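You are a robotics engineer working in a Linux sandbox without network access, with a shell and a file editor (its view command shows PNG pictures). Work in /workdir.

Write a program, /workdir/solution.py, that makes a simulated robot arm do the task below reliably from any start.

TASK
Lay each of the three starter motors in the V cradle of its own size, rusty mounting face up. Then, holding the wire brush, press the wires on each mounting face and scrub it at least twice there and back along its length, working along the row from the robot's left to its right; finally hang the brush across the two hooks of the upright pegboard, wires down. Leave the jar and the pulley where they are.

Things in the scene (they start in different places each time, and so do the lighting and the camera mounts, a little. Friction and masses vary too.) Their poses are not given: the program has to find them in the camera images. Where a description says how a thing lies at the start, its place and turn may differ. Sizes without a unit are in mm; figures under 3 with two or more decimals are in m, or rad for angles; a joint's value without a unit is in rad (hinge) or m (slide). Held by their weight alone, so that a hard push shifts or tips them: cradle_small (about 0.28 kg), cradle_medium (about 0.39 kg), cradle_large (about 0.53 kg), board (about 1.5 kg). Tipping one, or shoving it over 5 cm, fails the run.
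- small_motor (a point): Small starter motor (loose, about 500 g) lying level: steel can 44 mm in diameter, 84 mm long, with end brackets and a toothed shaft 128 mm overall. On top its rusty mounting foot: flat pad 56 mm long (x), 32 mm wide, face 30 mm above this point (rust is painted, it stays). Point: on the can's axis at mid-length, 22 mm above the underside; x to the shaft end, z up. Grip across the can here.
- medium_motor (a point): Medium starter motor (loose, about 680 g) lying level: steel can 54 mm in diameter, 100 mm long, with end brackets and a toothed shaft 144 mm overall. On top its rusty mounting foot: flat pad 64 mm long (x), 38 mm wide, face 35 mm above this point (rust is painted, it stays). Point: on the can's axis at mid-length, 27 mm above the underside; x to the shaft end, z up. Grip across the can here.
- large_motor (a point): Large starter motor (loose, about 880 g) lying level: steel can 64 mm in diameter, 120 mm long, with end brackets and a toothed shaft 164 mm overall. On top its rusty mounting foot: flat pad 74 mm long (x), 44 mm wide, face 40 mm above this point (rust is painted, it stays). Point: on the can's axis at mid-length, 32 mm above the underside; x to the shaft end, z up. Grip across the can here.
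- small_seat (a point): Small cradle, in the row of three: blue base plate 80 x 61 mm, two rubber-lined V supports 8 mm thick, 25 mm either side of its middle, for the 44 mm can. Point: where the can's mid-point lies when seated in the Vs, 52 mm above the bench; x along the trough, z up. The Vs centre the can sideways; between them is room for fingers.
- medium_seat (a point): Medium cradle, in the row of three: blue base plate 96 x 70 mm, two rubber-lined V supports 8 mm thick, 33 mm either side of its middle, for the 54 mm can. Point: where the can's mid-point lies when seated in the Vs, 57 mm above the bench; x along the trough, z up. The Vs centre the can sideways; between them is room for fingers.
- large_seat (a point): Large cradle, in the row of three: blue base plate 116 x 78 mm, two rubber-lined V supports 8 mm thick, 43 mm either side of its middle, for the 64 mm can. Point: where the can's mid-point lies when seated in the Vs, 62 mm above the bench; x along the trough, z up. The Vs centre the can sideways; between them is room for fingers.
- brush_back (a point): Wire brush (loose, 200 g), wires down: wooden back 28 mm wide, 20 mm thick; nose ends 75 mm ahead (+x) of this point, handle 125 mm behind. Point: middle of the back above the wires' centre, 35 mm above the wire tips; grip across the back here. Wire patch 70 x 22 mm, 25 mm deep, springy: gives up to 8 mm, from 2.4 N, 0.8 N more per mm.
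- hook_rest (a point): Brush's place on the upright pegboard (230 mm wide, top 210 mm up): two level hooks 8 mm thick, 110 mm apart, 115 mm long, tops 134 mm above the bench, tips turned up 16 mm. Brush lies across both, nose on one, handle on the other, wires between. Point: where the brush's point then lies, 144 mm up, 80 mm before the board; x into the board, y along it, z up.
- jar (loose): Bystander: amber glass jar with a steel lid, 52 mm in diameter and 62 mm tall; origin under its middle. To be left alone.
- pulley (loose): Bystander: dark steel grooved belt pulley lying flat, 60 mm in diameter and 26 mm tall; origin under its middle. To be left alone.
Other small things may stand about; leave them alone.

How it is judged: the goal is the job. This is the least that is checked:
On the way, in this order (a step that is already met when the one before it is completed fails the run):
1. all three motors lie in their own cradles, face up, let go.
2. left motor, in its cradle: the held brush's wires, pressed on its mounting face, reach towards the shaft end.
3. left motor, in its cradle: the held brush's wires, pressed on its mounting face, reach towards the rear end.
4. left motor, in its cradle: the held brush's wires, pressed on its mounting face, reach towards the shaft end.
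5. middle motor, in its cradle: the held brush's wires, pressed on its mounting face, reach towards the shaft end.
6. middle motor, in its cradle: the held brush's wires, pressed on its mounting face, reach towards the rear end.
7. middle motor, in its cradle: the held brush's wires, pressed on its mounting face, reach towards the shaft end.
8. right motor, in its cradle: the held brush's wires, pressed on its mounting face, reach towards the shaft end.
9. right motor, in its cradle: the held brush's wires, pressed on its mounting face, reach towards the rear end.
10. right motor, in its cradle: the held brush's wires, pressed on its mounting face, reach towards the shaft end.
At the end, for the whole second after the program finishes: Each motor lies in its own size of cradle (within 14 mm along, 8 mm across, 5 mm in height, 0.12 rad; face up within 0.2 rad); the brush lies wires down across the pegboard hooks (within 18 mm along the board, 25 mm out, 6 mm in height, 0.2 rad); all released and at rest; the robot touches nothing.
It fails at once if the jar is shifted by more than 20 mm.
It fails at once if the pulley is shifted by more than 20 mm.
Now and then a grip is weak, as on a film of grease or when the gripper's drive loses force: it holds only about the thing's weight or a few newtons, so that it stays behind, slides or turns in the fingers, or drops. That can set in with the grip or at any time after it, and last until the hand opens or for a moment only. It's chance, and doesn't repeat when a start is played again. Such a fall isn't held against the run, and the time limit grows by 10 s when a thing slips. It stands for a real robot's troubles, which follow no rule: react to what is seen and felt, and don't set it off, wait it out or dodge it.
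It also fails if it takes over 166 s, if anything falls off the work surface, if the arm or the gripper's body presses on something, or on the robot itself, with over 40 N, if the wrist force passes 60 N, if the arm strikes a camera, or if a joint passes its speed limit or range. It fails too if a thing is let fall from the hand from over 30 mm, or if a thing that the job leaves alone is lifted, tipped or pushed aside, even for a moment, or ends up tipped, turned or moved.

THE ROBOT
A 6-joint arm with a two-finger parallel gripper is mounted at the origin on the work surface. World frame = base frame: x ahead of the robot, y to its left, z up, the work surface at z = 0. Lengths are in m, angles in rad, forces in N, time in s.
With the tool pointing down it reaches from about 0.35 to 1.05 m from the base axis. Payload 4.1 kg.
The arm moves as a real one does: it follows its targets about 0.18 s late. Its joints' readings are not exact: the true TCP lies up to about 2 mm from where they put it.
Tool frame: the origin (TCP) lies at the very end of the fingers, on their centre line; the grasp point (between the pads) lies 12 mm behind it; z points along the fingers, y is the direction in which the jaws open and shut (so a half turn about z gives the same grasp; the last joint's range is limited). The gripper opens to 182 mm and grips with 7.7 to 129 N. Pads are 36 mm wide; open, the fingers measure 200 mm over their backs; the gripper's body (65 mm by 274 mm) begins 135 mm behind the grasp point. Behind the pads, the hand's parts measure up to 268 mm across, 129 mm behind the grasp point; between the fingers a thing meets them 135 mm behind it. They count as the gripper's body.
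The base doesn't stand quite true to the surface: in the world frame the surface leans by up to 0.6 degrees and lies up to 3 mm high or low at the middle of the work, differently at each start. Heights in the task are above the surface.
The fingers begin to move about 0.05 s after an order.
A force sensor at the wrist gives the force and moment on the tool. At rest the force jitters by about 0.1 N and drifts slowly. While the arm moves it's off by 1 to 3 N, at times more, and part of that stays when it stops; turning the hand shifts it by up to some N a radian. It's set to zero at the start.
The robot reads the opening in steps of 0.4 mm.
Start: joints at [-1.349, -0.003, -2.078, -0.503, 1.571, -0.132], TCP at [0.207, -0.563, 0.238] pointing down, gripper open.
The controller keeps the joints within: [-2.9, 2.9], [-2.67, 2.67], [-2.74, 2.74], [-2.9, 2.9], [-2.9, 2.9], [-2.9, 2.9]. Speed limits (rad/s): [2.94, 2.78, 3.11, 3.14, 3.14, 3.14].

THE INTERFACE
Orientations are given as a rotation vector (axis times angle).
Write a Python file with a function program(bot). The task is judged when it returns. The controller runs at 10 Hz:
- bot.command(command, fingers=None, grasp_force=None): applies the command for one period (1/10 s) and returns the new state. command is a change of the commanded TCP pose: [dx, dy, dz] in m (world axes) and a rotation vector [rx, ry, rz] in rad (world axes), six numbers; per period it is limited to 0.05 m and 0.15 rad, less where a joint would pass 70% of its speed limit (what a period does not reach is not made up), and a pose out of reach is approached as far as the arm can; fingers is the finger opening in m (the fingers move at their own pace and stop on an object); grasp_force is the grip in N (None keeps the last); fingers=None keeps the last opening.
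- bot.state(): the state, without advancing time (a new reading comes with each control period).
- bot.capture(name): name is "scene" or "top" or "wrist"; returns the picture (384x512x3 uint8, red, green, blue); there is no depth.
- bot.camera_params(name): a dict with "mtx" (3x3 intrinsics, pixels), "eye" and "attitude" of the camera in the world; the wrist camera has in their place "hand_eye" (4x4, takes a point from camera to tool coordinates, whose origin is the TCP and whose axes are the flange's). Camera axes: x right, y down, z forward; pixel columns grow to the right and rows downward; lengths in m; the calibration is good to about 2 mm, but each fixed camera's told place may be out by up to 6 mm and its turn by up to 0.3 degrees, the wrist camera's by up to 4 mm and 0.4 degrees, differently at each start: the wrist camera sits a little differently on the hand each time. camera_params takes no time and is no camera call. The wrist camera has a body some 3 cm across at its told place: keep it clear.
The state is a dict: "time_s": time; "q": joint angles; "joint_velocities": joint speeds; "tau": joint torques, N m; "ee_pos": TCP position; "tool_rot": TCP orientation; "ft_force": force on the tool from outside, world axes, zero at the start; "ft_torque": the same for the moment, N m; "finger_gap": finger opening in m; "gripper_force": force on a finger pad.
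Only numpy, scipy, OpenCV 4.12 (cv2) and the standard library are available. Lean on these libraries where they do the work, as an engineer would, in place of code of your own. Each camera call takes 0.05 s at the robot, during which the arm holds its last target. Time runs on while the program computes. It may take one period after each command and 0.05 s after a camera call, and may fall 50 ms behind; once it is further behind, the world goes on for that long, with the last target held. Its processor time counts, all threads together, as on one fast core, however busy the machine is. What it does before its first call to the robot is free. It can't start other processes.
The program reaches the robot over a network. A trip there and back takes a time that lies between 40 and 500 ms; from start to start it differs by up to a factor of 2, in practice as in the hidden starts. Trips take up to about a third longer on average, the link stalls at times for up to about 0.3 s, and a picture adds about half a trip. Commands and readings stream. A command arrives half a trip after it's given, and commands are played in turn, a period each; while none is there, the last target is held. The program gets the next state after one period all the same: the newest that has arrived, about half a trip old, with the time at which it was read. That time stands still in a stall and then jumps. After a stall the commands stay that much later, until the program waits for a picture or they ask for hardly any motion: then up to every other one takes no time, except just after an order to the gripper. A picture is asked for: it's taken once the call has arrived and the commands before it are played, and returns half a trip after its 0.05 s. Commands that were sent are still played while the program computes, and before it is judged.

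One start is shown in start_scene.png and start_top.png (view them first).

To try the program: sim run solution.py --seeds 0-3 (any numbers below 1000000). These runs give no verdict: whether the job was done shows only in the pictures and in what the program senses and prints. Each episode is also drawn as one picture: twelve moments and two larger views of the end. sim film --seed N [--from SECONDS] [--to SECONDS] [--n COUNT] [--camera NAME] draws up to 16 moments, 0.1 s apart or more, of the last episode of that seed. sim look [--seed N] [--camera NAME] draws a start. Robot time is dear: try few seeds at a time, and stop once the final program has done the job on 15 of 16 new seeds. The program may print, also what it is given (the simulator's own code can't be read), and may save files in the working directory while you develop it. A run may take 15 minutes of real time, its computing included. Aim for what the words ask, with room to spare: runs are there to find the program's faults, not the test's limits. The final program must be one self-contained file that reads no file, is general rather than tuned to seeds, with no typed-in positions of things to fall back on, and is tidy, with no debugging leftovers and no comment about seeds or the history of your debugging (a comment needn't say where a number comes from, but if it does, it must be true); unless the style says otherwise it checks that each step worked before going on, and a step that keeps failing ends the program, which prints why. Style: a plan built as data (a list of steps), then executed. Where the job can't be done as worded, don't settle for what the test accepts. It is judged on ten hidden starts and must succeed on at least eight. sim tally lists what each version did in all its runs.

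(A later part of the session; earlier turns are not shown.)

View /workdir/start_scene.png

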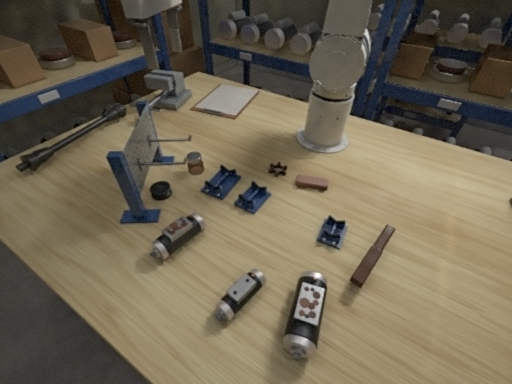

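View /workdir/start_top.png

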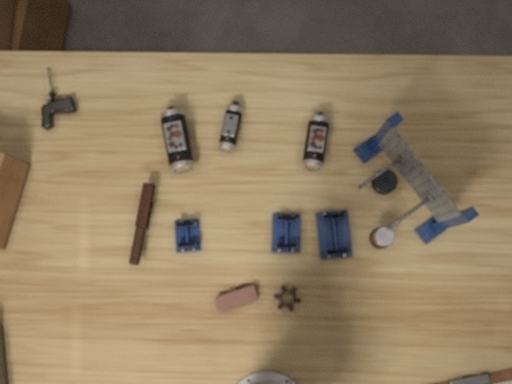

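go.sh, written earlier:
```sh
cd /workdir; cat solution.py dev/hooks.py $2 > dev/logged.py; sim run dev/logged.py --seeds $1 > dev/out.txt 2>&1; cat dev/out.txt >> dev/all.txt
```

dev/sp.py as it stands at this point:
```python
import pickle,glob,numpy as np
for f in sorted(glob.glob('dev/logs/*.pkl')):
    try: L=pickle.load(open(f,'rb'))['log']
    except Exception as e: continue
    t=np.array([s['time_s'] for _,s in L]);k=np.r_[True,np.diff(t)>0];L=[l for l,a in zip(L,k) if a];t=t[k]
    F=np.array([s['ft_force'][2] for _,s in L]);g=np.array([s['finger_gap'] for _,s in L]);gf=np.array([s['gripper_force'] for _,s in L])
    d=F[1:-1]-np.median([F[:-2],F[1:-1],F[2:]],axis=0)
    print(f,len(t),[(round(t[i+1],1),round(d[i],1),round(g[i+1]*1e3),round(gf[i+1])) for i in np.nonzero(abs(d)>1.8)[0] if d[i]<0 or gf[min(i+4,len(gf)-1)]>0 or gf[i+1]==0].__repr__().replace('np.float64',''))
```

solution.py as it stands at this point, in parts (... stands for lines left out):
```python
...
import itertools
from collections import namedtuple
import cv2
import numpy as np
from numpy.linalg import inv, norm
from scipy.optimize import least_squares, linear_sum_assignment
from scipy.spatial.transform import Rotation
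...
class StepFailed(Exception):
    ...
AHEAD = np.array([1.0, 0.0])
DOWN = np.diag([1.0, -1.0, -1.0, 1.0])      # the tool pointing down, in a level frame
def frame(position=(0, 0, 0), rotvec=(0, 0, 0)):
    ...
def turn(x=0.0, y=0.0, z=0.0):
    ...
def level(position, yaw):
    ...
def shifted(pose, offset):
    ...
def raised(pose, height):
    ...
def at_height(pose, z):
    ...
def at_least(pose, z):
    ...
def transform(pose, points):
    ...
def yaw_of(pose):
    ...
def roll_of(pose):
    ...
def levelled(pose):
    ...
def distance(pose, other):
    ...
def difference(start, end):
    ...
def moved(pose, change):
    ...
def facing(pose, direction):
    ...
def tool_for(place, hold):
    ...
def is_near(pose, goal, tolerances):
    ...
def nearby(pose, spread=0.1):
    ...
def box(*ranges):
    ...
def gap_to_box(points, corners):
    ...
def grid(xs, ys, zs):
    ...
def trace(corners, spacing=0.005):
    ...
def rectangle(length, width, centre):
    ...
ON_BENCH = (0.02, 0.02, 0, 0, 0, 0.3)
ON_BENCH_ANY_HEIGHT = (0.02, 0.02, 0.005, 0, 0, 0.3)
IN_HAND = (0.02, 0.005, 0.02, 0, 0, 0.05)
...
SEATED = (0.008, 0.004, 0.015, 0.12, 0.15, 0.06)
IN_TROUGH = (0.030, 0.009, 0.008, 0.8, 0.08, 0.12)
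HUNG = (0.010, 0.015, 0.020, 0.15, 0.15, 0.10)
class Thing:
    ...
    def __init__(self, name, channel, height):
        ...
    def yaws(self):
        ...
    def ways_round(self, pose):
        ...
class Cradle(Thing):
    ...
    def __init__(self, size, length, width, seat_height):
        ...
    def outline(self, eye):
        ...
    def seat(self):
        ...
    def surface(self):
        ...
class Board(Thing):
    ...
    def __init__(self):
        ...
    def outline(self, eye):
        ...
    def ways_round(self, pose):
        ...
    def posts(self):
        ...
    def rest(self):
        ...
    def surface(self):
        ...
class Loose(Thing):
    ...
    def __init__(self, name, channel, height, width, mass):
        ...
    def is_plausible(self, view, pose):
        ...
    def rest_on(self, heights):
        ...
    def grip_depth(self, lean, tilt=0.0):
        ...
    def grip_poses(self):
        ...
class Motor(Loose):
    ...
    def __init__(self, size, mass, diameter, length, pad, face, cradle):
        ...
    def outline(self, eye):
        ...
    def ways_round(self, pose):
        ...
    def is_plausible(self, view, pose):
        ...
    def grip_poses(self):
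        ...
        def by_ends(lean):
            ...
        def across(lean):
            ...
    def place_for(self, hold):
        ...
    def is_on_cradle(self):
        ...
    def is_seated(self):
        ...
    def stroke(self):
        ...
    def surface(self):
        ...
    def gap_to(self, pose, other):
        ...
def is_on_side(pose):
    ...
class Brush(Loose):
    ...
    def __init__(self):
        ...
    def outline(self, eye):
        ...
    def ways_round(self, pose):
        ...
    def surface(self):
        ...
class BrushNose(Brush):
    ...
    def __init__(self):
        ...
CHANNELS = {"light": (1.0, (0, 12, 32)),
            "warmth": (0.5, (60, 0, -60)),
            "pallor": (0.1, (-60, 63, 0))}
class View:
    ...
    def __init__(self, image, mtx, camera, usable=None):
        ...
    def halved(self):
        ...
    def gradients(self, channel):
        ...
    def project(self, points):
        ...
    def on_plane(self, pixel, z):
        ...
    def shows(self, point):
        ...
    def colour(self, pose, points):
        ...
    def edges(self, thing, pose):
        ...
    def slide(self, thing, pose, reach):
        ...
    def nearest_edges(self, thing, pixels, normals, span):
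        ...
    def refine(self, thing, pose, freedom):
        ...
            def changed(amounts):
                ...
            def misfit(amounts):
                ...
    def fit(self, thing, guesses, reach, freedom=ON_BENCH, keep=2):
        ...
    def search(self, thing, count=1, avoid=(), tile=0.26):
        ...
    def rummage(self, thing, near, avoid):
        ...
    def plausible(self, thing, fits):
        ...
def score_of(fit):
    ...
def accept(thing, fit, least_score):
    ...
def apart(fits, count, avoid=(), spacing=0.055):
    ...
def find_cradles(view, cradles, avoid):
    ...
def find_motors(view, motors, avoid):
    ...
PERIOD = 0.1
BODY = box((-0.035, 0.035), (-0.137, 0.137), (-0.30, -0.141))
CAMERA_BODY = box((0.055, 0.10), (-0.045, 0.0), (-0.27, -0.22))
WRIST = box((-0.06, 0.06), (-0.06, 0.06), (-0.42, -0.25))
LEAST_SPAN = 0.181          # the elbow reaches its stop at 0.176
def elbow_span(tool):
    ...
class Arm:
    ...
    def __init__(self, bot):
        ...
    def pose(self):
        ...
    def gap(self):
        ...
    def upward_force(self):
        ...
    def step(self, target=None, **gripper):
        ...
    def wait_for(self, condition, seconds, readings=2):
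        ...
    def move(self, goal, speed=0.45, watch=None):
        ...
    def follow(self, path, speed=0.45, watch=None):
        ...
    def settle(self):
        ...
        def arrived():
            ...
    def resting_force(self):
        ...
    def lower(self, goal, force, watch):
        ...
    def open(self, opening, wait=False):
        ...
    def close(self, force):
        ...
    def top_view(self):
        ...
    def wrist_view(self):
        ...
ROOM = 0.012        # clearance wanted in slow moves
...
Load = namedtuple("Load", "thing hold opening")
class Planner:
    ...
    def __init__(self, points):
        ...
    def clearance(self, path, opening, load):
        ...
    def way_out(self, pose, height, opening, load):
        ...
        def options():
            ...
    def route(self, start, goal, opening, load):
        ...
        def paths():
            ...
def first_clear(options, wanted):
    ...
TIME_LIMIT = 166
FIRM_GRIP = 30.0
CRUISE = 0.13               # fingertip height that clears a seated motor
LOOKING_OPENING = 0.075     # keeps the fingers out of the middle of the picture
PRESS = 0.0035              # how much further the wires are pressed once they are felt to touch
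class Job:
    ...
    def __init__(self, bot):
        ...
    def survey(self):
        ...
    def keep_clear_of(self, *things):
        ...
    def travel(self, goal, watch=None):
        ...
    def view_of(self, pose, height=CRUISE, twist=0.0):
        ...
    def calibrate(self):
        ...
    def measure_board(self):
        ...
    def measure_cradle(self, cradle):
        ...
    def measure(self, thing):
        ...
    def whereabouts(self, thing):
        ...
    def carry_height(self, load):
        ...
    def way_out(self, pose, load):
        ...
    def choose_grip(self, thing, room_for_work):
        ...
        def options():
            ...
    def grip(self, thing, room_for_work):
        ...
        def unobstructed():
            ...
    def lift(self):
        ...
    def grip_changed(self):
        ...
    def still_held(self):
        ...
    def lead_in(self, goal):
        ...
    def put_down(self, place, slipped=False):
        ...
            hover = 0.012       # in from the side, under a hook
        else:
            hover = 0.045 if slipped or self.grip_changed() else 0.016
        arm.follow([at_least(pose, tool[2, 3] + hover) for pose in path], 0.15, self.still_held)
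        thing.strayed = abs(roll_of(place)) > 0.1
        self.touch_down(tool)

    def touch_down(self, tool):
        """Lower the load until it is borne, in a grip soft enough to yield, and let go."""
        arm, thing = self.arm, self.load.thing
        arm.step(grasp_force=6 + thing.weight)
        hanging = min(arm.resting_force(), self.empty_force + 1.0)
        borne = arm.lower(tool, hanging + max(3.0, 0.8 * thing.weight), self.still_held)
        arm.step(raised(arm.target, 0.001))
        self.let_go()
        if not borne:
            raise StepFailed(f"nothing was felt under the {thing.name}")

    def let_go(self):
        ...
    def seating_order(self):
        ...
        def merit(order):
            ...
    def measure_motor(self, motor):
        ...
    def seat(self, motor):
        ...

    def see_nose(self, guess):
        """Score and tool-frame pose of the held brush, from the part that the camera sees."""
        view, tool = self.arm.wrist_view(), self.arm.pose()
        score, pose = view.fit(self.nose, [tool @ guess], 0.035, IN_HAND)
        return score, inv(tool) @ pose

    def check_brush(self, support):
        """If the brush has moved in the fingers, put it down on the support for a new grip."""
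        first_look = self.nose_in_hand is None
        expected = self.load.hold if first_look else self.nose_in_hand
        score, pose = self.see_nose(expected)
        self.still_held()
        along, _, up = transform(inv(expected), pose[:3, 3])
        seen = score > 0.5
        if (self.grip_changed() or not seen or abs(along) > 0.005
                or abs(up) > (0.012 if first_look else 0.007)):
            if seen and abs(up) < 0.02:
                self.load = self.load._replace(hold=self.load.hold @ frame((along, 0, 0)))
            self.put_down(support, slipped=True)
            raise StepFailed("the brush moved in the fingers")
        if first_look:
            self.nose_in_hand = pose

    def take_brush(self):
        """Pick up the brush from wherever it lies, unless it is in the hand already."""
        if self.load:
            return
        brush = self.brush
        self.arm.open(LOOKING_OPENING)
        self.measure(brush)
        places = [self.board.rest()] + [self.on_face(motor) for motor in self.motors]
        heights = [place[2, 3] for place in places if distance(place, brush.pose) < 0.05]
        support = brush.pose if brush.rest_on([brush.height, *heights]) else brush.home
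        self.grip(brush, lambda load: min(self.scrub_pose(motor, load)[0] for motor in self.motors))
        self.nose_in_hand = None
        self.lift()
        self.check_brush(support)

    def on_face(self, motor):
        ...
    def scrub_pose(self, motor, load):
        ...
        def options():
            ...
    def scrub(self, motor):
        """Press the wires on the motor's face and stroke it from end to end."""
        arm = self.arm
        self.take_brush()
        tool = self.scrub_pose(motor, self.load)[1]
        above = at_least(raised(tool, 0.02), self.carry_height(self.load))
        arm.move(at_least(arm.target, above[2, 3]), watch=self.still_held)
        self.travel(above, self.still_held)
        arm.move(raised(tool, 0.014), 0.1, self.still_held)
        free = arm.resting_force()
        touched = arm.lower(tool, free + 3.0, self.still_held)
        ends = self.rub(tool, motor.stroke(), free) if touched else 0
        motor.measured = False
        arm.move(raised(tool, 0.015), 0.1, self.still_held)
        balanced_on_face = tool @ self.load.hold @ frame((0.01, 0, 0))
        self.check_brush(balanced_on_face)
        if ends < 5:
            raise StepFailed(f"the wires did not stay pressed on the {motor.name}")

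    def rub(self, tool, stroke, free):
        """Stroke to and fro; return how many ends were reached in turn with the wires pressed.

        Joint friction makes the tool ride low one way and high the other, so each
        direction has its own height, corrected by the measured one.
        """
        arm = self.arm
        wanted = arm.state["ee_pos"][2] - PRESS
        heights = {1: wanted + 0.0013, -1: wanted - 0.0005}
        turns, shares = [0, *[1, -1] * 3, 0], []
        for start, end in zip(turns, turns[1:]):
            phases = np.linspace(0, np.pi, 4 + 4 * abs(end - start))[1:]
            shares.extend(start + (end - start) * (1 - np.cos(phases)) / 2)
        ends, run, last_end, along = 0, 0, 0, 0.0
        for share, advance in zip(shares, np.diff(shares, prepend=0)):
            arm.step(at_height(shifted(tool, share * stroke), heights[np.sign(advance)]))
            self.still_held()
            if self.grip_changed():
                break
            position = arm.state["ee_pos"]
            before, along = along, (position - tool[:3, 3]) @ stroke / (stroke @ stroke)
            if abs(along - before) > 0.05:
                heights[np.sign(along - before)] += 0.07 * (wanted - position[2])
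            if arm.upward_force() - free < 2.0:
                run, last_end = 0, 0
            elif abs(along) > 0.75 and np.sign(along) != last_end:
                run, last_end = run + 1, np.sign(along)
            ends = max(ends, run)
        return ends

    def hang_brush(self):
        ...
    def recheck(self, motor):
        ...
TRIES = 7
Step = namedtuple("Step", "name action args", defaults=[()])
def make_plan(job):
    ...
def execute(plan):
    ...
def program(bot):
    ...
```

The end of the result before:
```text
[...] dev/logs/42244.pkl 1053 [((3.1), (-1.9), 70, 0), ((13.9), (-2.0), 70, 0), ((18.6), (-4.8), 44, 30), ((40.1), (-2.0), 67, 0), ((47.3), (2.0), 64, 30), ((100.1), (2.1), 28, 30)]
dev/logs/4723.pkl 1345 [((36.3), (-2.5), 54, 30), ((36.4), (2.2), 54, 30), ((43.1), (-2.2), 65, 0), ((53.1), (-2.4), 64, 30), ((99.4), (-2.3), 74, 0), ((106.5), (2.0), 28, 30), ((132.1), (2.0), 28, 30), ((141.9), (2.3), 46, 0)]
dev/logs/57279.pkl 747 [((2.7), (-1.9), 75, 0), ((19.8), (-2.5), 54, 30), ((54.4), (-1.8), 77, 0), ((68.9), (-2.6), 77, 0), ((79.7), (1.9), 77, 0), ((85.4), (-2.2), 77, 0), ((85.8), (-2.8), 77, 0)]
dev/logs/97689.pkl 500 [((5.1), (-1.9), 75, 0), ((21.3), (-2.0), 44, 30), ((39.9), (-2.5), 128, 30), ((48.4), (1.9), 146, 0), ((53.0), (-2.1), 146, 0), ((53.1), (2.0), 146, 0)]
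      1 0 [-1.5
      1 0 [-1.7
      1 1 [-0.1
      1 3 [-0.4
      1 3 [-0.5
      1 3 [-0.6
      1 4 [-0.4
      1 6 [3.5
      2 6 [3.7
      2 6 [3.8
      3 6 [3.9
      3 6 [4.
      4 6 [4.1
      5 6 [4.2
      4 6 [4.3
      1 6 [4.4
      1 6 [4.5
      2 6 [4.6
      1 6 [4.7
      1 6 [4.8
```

```bash
cd /workdir && grep -n -B3 -A3 -E '\.rub [0-5]' dev/all.txt | cut -c1-150; python3 - <<'E'
import pickle,glob,numpy as np
# force noise while the held brush creeps down, relative to the first three readings
for f in sorted(glob.glob('dev/logs/*.pkl')):
    L=pickle.load(open(f,'rb'))['log']
    z=np.array([T[2,3] for T,s in L]);F=np.array([s['ft_force'][2] for _,s in L]);g=np.array([s['finger_gap'] for _,s in L]);t=np.array([s['time_s'] for _,s in L])
    dz=np.diff(z,prepend=z[0]);slow=(abs(dz+.0006)<1e-5)&(abs(g-.028)<.002)
    out=[]
    i=0
    while i<len(z):
        if slow[i]:
            j=i
            while slow[j:j+5].any(): j+=1
            k=i
            while not (abs(dz[k-2:k+1])<1e-7).all(): k-=1
            free=np.median(F[k-2:k+1])
            if j-3>i: out.append((round(t[i]),round(free,1),round(F[k:i].max()-free,1),round(F[i:j-3].max()-free,1),round(F[i:j-3].mean()-free,1)))
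            i=j
        i+=1
    print(f[9:],str(out).replace('np.float64',''))
E
```

```text
100-    66.1   .nose 0.95 [ 58.3   0.5 -12.3]
101-    66.1 take the brush: done
102-    70.0   .lower True [ 0.5 -0.8 -1.7] [-2.1 -0.4  1.4]
103:    75.5   .rub 3 [-0.5  4.9 10.6] [-29.8  29.3]
104-    76.7   .nose 0.93 [ 58.1   0.8 -11.8]
105-    80.4   .lower True [ 1.1  0.3 16.5] [-1.5 -1.9  1.1]
106-    81.8 scrub the large motor: try 1 failed: the wires did not stay pressed on the large motor
--
108-    86.6   .nose 0.98 [ 58.6  -0.2 -17.4]
109-    89.1   .nose 0.96 [ 58.6   0.4 -12.3]
110-    93.5   .lower True [ 0.6 -0.7 -2.2] [-2.5 -0.4  1.5]
111:    99.0   .rub 4 [-0.4  4.8  8.7] [-29.5  28.6]
112-    100.1   .nose 0.93 [ 59.1   0.6 -17.6]
113-    105.6   .lower True [ 0.2 -0.4 -4.5] [-2.6 -1.4  1.3]
114-    106.9 scrub the large motor: try 2 failed: the wires did not stay pressed on the large motor
--
116-    111.8   .nose 0.97 [ 58.5  -0.2 -17.9]
117-    114.3   .nose 0.96 [ 58.7   0.4 -12.6]
118-    118.3   .lower True [ 0.3 -0.7 -1.5] [-2.4 -0.3  1. ]
119:    123.8   .rub 1 [-0.1  5.2  9.7] [-29.6  29.1]
120-    125.0   .nose 0.93 [ 58.4   0.8 -12.1]
121-    129.7   .lower True [ 0.2 -0.2 -0.2] [-2.8 -1.3  1.3]
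122-    131.0 scrub the large motor: try 3 failed: the wires did not stay pressed on the large motor
--
124-    136.1   .nose 0.98 [ 58.5  -0.3 -18.2]
125-    138.7   .nose 0.96 [ 58.7   0.4 -12.6]
126-    142.6   .lower True [ 0.6 -1.1 -1.6] [-2.4 -0.5  1.3]
127:    148.1   .rub 3 [-0.4  5.2 10. ] [-29.8  29.5]
128-    149.2   .nose 0.93 [ 58.5   0.8 -11.8]
129-    153.9   .lower True [ 0.4 -0.6 -0.1] [-2.7 -1.5  1.3]
130-    155.2 scrub the large motor: try 4 failed: the brush moved in the fingers
--
132-    159.9   .nose 0.97 [ 58.9  -0.2 -17.5]
133-    162.3   .nose 0.96 [ 58.8   0.4 -12.5]
134-    166.2   .lower True [ 0.4 -0.6 -1.7] [-2.4 -0.4  1.5]
135:    171.7   .rub 3 [-0.6  4.9 15.2] [-29.8  29.4]
136-    173.0   .nose 0.93 [ 58.8   0.8 -12.1]
137-    177.8   .lower True [ 0.3 -0.2 -0.7] [-3.1 -1.4  1.7]
138-    179.1 scrub the large motor: try 5 failed: the wires did not stay pressed on the large motor
--
1094-    90.6 take the brush: done
1095-    94.0   .lower True [ 0.5 -0.7  2.1] [ 0.5 -0.6  1.4]
1096-    94.4 INJECT [446.9 124.4 105.4] rpy [-314.1   -0.2  -12.8]
1097:    94.6   .rub 0 [-1.5 -0.   6.1] [-1.4 30.2]
1098-    95.9   .nose 0.97 [58.9  0.8 -4.3]
1099-    95.9 scrub the small motor: try 1 failed: the wires did not stay pressed on the small motor
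1100-    99.1   .lower True [ 0.4 -0.4 -0.2] [0.7 0.2 1.2]
--
1202-    115.5 take the brush: done
1203-    119.2   .lower True [ 0.8 -1.2 -1.8] [-1.1 -0.5  1.5]
1204-    119.4 INJECT [439.9 207.7 111.6] rpy [-314.1   -0.3  -12.7]
1205:    119.6   .rub 0 [-1.7 -0.1  5.2] [-0.7 10.3]
1206-    120.7   .nose 0.88 [ 44.8  -0.9 -11.4]
1207-    126.0   .lower True [ 0.4 -0.2 -4.3] [-0.8 -0.9  1.6]
1208-    127.0 scrub the medium motor: try 1 failed: the brush moved in the fingers
14684.pkl [(69, (-1.9), (0.6), (0.2), (-0.0)), (81, (-1.8), (0.6), (0.3), (0.1)), (93, (-1.9), (0.4), (0.4), (-0.0)), (107, (-1.8), (0.6), (0.3), (0.1))]
20510.pkl [(83, (-2.0), (0.1), (0.1), (-0.1)), (94, (-2.0), (0.5), (0.1), (-0.1)), (106, (-2.3), (0.6), (0.3), (0.1)), (119, (-2.2), (0.7), (0.2), (0.1))]
22046.pkl [(93, (-1.8), (0.5), (0.0), (-0.2)), (98, (-1.9), (0.6), (0.2), (0.0)), (110, (-2.0), (0.7), (0.1), (-0.1)), (122, (-1.9), (0.5), (0.4), (0.2)), (136, (-1.9), (0.2), (0.5), (0.1))]
29425.pkl [(68, (-2.1), (0.7), (0.5), (0.1)), (80, (-1.7), (0.3), (-0.1), (-0.5)), (92, (-1.9), (0.1), (0.3), (-0.0)), (107, (-1.9), (0.5), (0.4), (0.0))]
29650.pkl []
3038.pkl [(75, (-1.9), (0.8), (0.7), (0.4)), (87, (-1.6), (0.5), (0.3), (-0.1)), (99, (-1.6), (0.5), (0.3), (0.2)), (113, (-1.4), (0.8), (0.3), (-0.1))]
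39324.pkl [(118, (-1.8), (0.5), (0.0), (-0.3)), (124, (-1.9), (0.4), (0.5), (0.1)), (136, (-1.9), (0.6), (0.1), (-0.0)), (148, (-2.2), (0.5), (0.5), (0.3)), (159, (-1.8), (0.3), (0.1), (-0.1))]
39595.pkl [(69, (-2.2), (0.3), (0.5), (0.4)), (80, (-1.9), (0.6), (0.1), (-0.1)), (91, (-2.1), (0.5), (0.4), (0.4)), (104, (-2.0), (0.9), (0.3), (0.1))]
41379.pkl [(66, (-1.7), (0.4), (0.2), (-0.0)), (77, (-2.0), (0.5), (0.5), (0.2)), (89, (-2.0), (0.7), (0.5), (0.3)), (103, (-1.9), (0.7), (0.5), (0.3))]
42244.pkl [(66, (-1.8), (0.3), (0.2), (0.0)), (78, (-1.9), (0.6), (0.1), (0.1)), (89, (-1.8), (0.5), (0.1), (-0.2)), (103, (-1.9), (0.9), (0.2), (0.0))]
4723.pkl [(72, (-2.1), (0.9), (0.4), (0.1)), (84, (-1.9), (0.2), (0.1), (-0.1)), (97, (-2.1), (0.6), (0.4), (0.2)), (108, (-2.0), (0.3), (0.1), (-0.1)), (120, (-2.0), (0.3), (0.4), (0.1)), (134, (-2.0), (0.4), (0.2), (0.1))]
57279.pkl []
97689.pkl []
```

```bash
cd /workdir && cp solution.py dev/v_200_207.py && python3 - <<'E'
s=open('solution.py').read()
def rep(a,b):
    global s
    assert s.count(a)==1,(a,s.count(a))
    s=s.replace(a,b)
a=s.index('    def check_brush(');b=s.index('    def take_brush(')
s=s[:a]+'''    def check_brush(self, support, fault=None):
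        """After a fault, or if the brush has moved in the fingers, put it down for a new grip."""
        expected = self.load.hold if self.nose_in_hand is None else self.nose_in_hand
        score, pose = self.see_nose(expected)
        self.still_held()
        along, _, up = transform(inv(expected), pose[:3, 3])
        seen = score > 0.5
        if self.grip_changed() or not seen or abs(along) > 0.005 or abs(up) > 0.013:
            fault = "the brush moved in the fingers"
        if fault:
            if seen and abs(up) < 0.02:
                self.load = self.load._replace(hold=self.load.hold @ frame((along, 0, 0)))
            self.put_back(support)
            raise StepFailed(fault)
        if self.nose_in_hand is None:
            self.nose_in_hand = pose

'''+s[b:]
rep('''    def touch_down(self, tool):''','''    def put_back(self, place):
        """Put down a load that has slipped, lifting it no further if it is over the place."""
        arm, tool = self.arm, tool_for(place, self.load.hold)
        if distance(arm.target, tool) < 0.035:
            height = min(arm.target[2, 3], tool[2, 3] + 0.045)
            arm.move(at_height(tool, height), 0.15, self.still_held)
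            self.touch_down(tool)
        else:
            self.put_down(place, slipped=True)

    def touch_down(self, tool):''')
rep('''        ends = self.rub(tool, motor.stroke(), free) if touched else 0
''','''        scrubbed = touched and self.rub(tool, motor.stroke(), free)
''')
rep('''        self.check_brush(balanced_on_face)
        if ends < 5:
            raise StepFailed(f"the wires did not stay pressed on the {motor.name}")
''','''        self.check_brush(balanced_on_face, None if scrubbed else "the wires did not stay pressed")
''')
rep('''"""Stroke to and fro; return how many ends were reached in turn with the wires pressed.''',
'''"""Stroke to and fro; True if the wires stayed pressed and went there and back twice.''')
rep('''        ends, run, last_end, along = 0, 0, 0, 0.0
''','''        ends, last_end, slack_readings, along = 0, 0, 0, 0.0
''')
rep('''            if self.grip_changed():
                break
''','''            pressed = arm.upward_force() > free + 2.4
            slack_readings += arm.fresh and not pressed
            if slack_readings > 2 or self.grip_changed():
                return False
''')
rep('''            if arm.upward_force() - free < 2.0:
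                run, last_end = 0, 0
            elif abs(along) > 0.75 and np.sign(along) != last_end:
                run, last_end = run + 1, np.sign(along)
            ends = max(ends, run)
        return ends
''','''            if pressed and abs(along) > 0.75 and np.sign(along) != last_end:
                ends, last_end = ends + 1, np.sign(along)
        return ends >= 5
''')
open('solution.py','w').write(s)
E
awk 'length>100{print FILENAME": "FNR}' solution.py; cat dev/inj.py; grep -h '\.nose' dev/all.txt | tr -d '[]' | awk '{print $3,$4,$6}' | sort -k3 -n | awk '{printf "%s/%s/%s  ",$1,$2,$3}'
```

```text

# ---- fault injection: the fingers let go for a moment part-way through a carry
_I=dict(n=None,open=0,done=set(),k=0);_rng=np.random.default_rng()
_tr=Job.travel
def _travel(s,goal,watch=None):
    if s.load and distance(goal,s.arm.target)>.1:
        key='motor' if 'motor' in s.load[0].name else None
        if key and key not in _I['done']:
            _I['done'].add(key);_I['n']=(s.arm.target,distance(goal,s.arm.target)*_rng.uniform(.6,.9))
    _tr(s,goal,watch)
Job.travel=_travel
_st=Arm.step
def _step(s,target=None,**k):
    if _I['n'] and distance(_I['n'][0],s.target)>_I['n'][1]:
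        _I['n']=None;_I['open']=3;k['fingers']=s.gap()+.002;print('INJECT',_p(s.target))
    elif _I['open']:
        _I['open']-=1
        if not _I['open']: k['fingers']=0.
    _st(s,target,**k)
Arm.step=_step

_rb=Job.rub
def _rub(s,*a):
    if 'rub' not in _I['done']: _I['done'].add('rub');_I['n']=(s.arm.target,.005)
    return _rb(s,*a)
Job.rub=_rub
0.81/58.3/-18.7  0.98/58.5/-18.2  0.97/58.5/-17.9  0.93/59.1/-17.6  0.96/58.3/-17.6  0.97/58.9/-17.5  0.98/58.6/-17.4  0.8/58.5/-17.1  0.79/58.3/-14.5  0.95/58.3/-13.4  0.93/58.5/-12.7  0.97/58.3/-12.7  0.96/58.7/-12.6  0.96/58.7/-12.6  0.93/58.1/-12.5  0.96/58.8/-12.5  0.95/58.3/-12.3  0.96/58.6/-12.3  0.97/58.4/-12.3  0.91/58.2/-12.2  0.93/58.4/-12.1  0.93/58.8/-12.1  0.93/58.1/-11.8  0.93/58.5/-11.8  0.98/58.1/-11.8  0.98/58./-11.7  0.88/44.8/-11.4  0.95/58.3/-11.1  0.93/58.3/-10.7  0.96/57.8/-10.7  0.97/58.1/-10.7  0.94/57.8/-10.4  0.95/58.2/-10.4  0.97/57.8/-9.9  0.94/58.4/-9.7  0.96/57.9/-9.  0.96/57.8/-8.8  0.95/57.6/-8.4  0.95/57.7/-8.4  0.92/57.4/-8.3  0.97/59.2/-8.3  0.95/57.8/-8.  0.96/57.6/-7.9  0.96/58.1/-7.7  0.97/58.5/-7.2  0.95/58.1/-6.8  0.87/58.2/-6.7  0.97/57.2/-6.5  0.94/58./-6.4  0.95/59.2/-6.4  0.94/58./-6.2  0.95/58.4/-5.3  0.96/56.8/-5.3  0.97/58.9/-4.5  0.97/58.9/-4.3  0.97/58.2/-4.1  0.94/56.6/-3.1  0.95/59./-3.1  0.9/56.4/-2.7  0.97/56.4/-1.8
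```

```bash
cd /workdir && sed -i 's/if distance(arm.target, tool) < 0.035:/if distance(arm.target, tool) < 0.028:/' solution.py && sed "s/key='motor' if 'motor' in s.load\[0\].name else None/key=None/" dev/inj.py > dev/inj2.py && bash dev/go.sh 3 dev/inj2.py; grep -E 'seed|LOG|nose|rub|lower|fail|peaks|INJ|Error|Trace|job' dev/out.txt
```

```bash
cd /workdir && cat > dev/ends.py <<'E'
import cv2,sys,numpy as np
rows=[]
for f in sys.argv[1:]:
    im=cv2.imread(f);a=np.vstack([im[:225,:300],im[450:675,900:]]);r=np.hstack([a,im[675:]]);cv2.putText(r,f[-7:-4],(320,440),0,1,(255,255,255),2);rows.append(r)
cv2.imwrite('dev/m.png',np.vstack(rows))
E
python3 dev/ends.py pics/film_31_204.png pics/film_31_206.png pics/film_31_207.png
```

View /workdir/dev/m.png

```text
seed 3: ran (131.95 s, 2.04 s of it while the program computed)
  peaks (forces smoothed over 0.04 s; joint_speed as a share of its limit): {'wrist_N': 16.37, 'joint_speed': 0.45}
     LOG dev/logs/57279.pkl
    24.8   .lower True [-0.  -0.8 -1.6] [-3.8  2.4  1.6]
    39.1   .lower True [ 0.2 -0.1 -1.5] [-3.7  0.9 -0.6]
    55.9   .lower True [ 0.4 -0.9 -1.9] [-4.3  1.2  5.5]
    66.1   .nose 0.96 [58.3 -0.  -9. ]
    69.8   .lower True [ 0.4 -0.8 -0. ] [-0.8 -0.   1.1]
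    70.0 INJECT [487.2 159.  123.5] rpy [-314.1   -0.3   -0.7]
    70.2   .rub False [-1.6  0.2  5.4] [-73.1   0.9]
    71.2   .nose 0.92 [41.8  0.7 -7.8]
    74.4   .lower True [-0.5 -0.7 -1.6] [-1.  -0.2  1.1]
    75.4 scrub the large motor: try 1 failed: the brush moved in the fingers
    82.2   .nose 0.95 [59.7  0.4 -6.9]
    85.5   .lower True [ 0.4 -0.4 -0.1] [-1.3 -0.1  1.5]
    92.4   .rub True [4.5 5.6 6.8] [-29.6  30.2]
    93.4   .nose 0.94 [59.7  0.3 -9.6]
    93.4 scrub the large motor: done
    97.2   .lower True [ 0.3 -0.9  0.4] [-0.9  0.2  0.8]
    104.1   .rub True [4.  5.4 6.6] [-23.6  24.2]
    105.2   .nose 0.96 [59.7  0.3 -7.1]
    105.2 scrub the small motor: done
    109.3   .lower True [ 0.4 -0.5 -1.2] [-0.9  0.6  1.2]
    116.2   .rub True [4.3 5.5 7. ] [-26.8  27.4]
    117.4   .nose 0.96 [59.7  0.5 -6.3]
    117.4 scrub the medium motor: done
    123.1   .lower True [ 0.4 -0.8 -1.2] [-1.7  0.9  4. ]
    130.5 The job is done.
seed 3 drawn, picture: /workdir/pics/film_34_3.png
```

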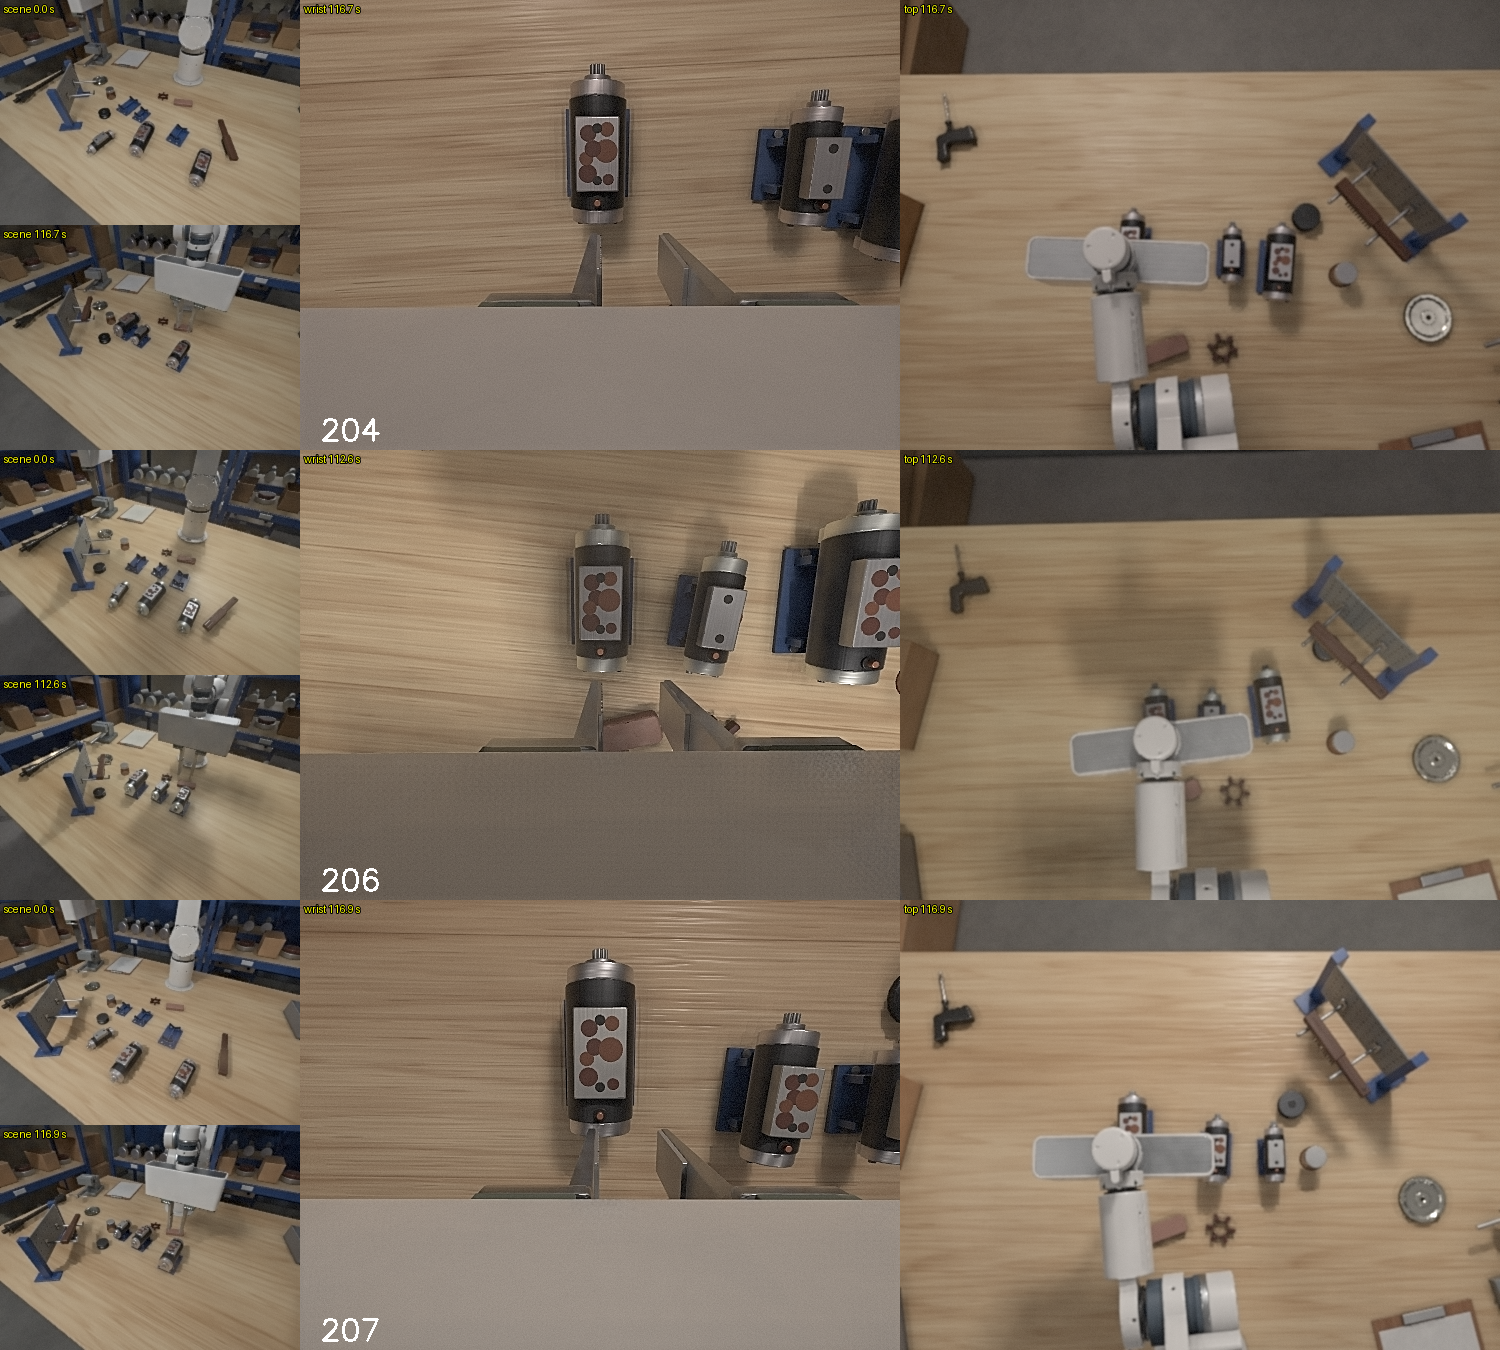

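```bash
cd /workdir && md5sum solution.py && sim run solution.py --seeds 300-303 2>&1 | grep -v ': done$' | tee dev/final.txt; python3 dev/ends.py pics/film_*_30[0-3].png
```

View /workdir/dev/m.png

```text
53a84e837dd5fd6cca07f814d7515e27  solution.py
seed 300: ran (118.56 s, 2.16 s of it while the program computed)
  peaks (forces smoothed over 0.04 s; joint_speed as a share of its limit): {'wrist_N': 17.65, 'joint_speed': 0.45}
  printed:
    The job is done.
seed 301: ran (115.02 s, 2.63 s of it while the program computed)
  peaks (forces smoothed over 0.04 s; joint_speed as a share of its limit): {'wrist_N': 13.56, 'joint_speed': 0.44}
  printed:
    The job is done.
seed 302: ran (121.3 s, 2.31 s of it while the program computed)
  peaks (forces smoothed over 0.04 s; joint_speed as a share of its limit): {'wrist_N': 21.89, 'joint_speed': 0.45}
  printed:
    The job is done.
seed 303: ran (117.68 s, 2.36 s of it while the program computed)
  peaks (forces smoothed over 0.04 s; joint_speed as a share of its limit): {'wrist_N': 17.29, 'joint_speed': 0.45}
  printed:
    The job is done.
seed 300 drawn, picture: /workdir/pics/film_38_300.png
seed 301 drawn, picture: /workdir/pics/film_38_301.png
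seed 302 drawn, picture: /workdir/pics/film_38_302.png
seed 303 drawn, picture: /workdir/pics/film_38_303.png
4 run
```

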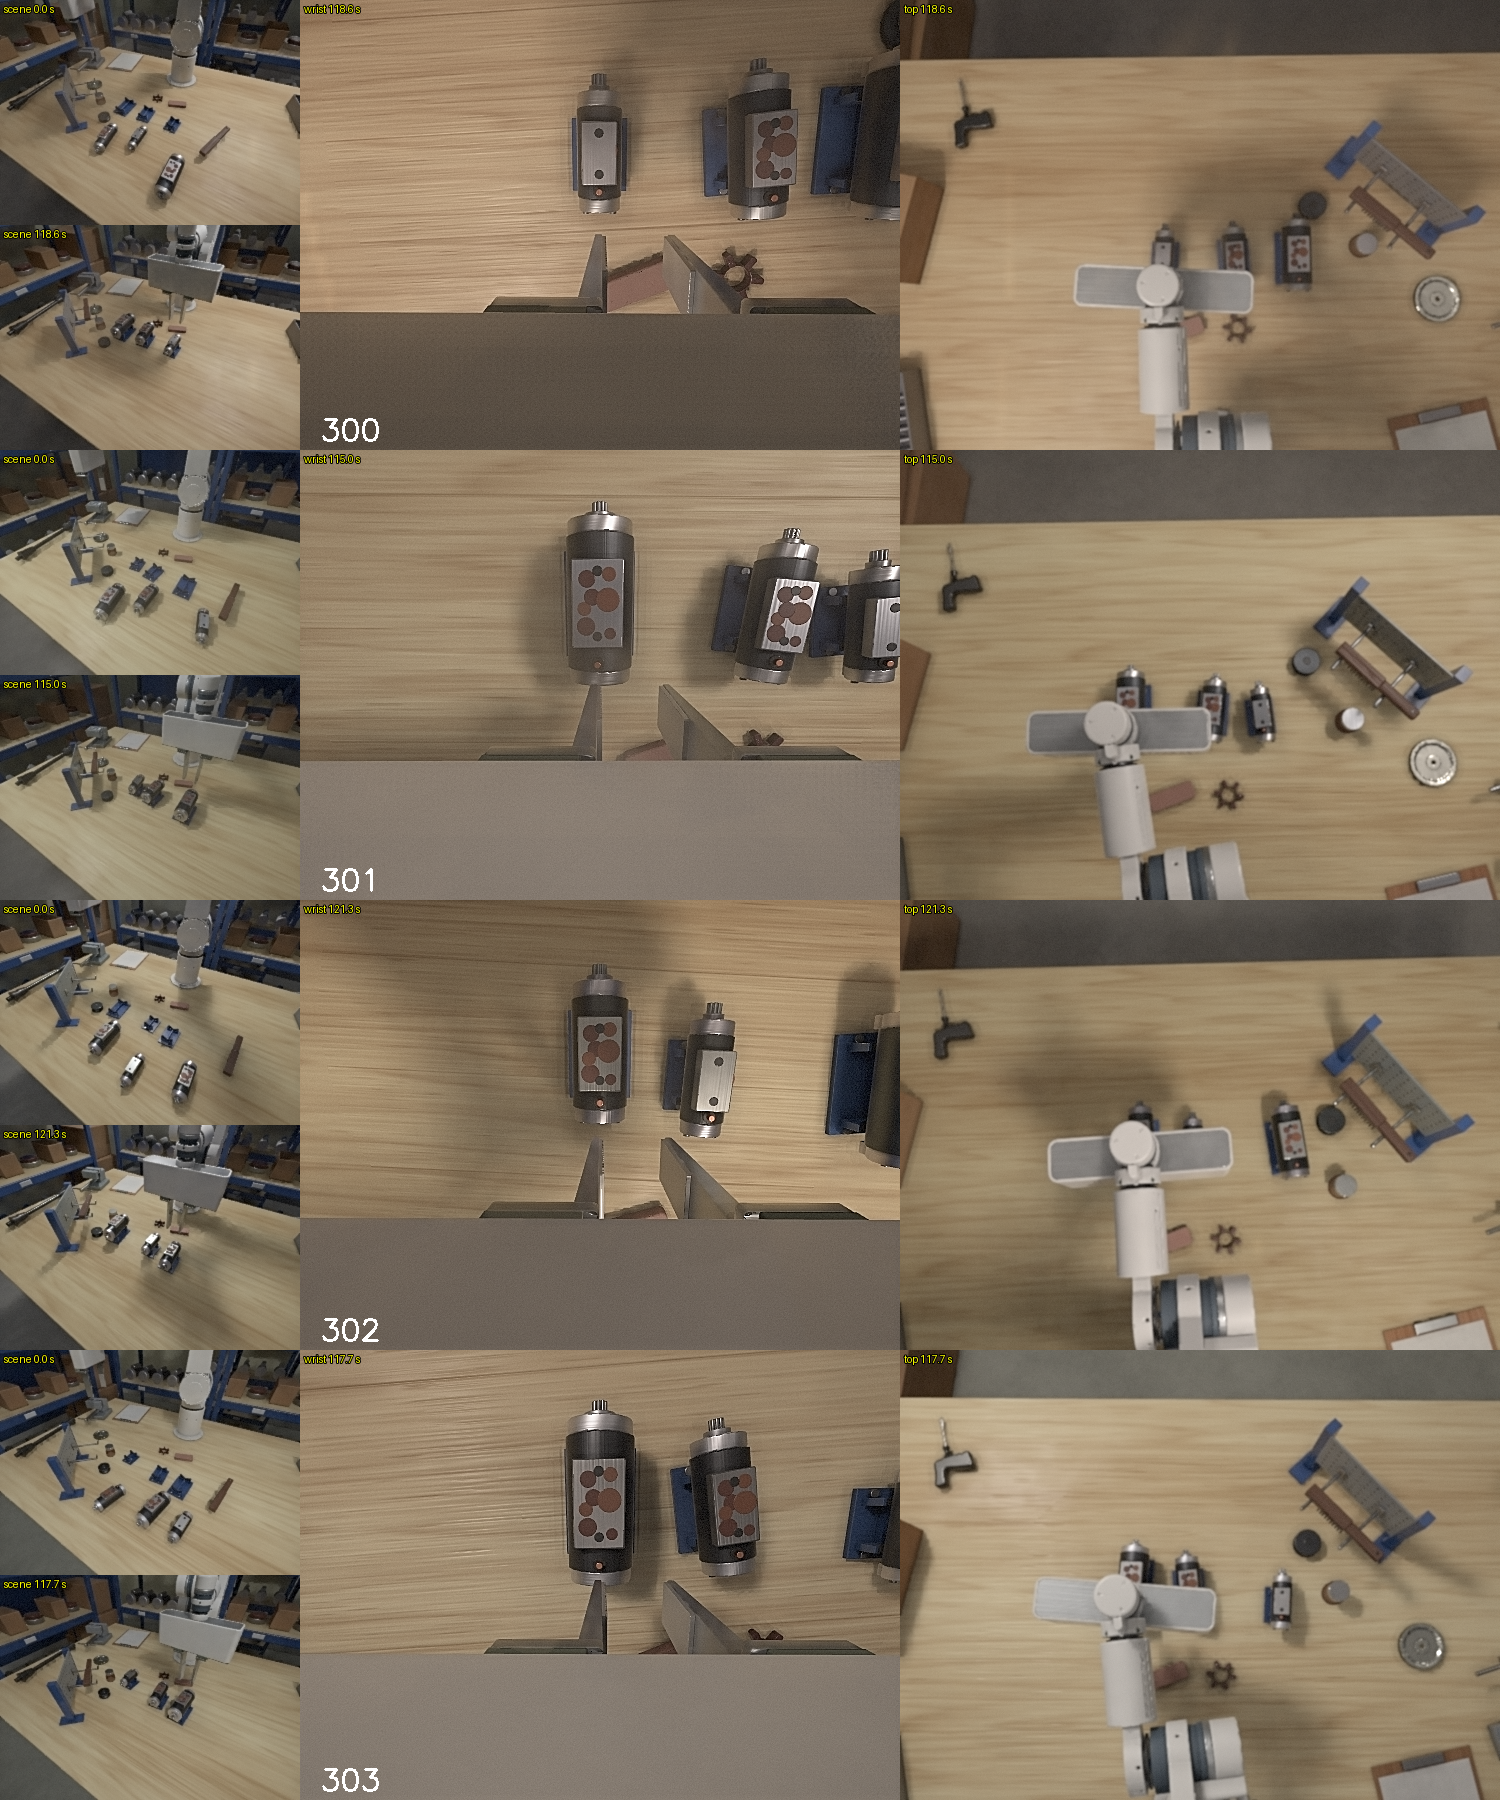

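```bash
cd /workdir && sim run solution.py --seeds 304-307 2>&1 | grep -v ': done$' | tee -a dev/final.txt; python3 dev/ends.py pics/film_*_30[4-7].png
```

View /workdir/dev/m.png

```text
seed 304: ran (122.59 s, 2.29 s of it while the program computed)
  peaks (forces smoothed over 0.04 s; joint_speed as a share of its limit): {'wrist_N': 16.65, 'joint_speed': 0.47}
  printed:
    The job is done.
seed 305: ran (154.72 s, 2.08 s of it while the program computed)
  peaks (forces smoothed over 0.04 s; joint_speed as a share of its limit): {'wrist_N': 27.28, 'joint_speed': 0.46}
  printed:
    seat the medium motor: try 1 failed: the medium motor did not come up with the hand
    take the brush: try 1 failed: the brush moved in the fingers
    take the brush: try 2 failed: the brush moved in the fingers
    take the brush: try 3 failed: the brush moved in the fingers
    take the brush: try 4 failed: the brush moved in the fingers
    take the brush: try 5 failed: the brush moved in the fingers
    take the brush: try 6 failed: the brush moved in the fingers
    take the brush: try 7 failed: the brush moved in the fingers
    Stopped: could not take the brush in 7 tries.
seed 306: ran (121.77 s, 2.36 s of it while the program computed)
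  peaks (forces smoothed over 0.04 s; joint_speed as a share of its limit): {'wrist_N': 20.96, 'joint_speed': 0.45}
  printed:
    The job is done.
seed 307: ran (119.57 s, 3.32 s of it while the program computed)
  peaks (forces smoothed over 0.04 s; joint_speed as a share of its limit): {'wrist_N': 20.99, 'joint_speed': 0.46}
  printed:
    The job is done.
seed 304 drawn, picture: /workdir/pics/film_42_304.png
seed 305 drawn, picture: /workdir/pics/film_42_305.png
seed 306 drawn, picture: /workdir/pics/film_42_306.png
seed 307 drawn, picture: /workdir/pics/film_42_307.png
4 run
```

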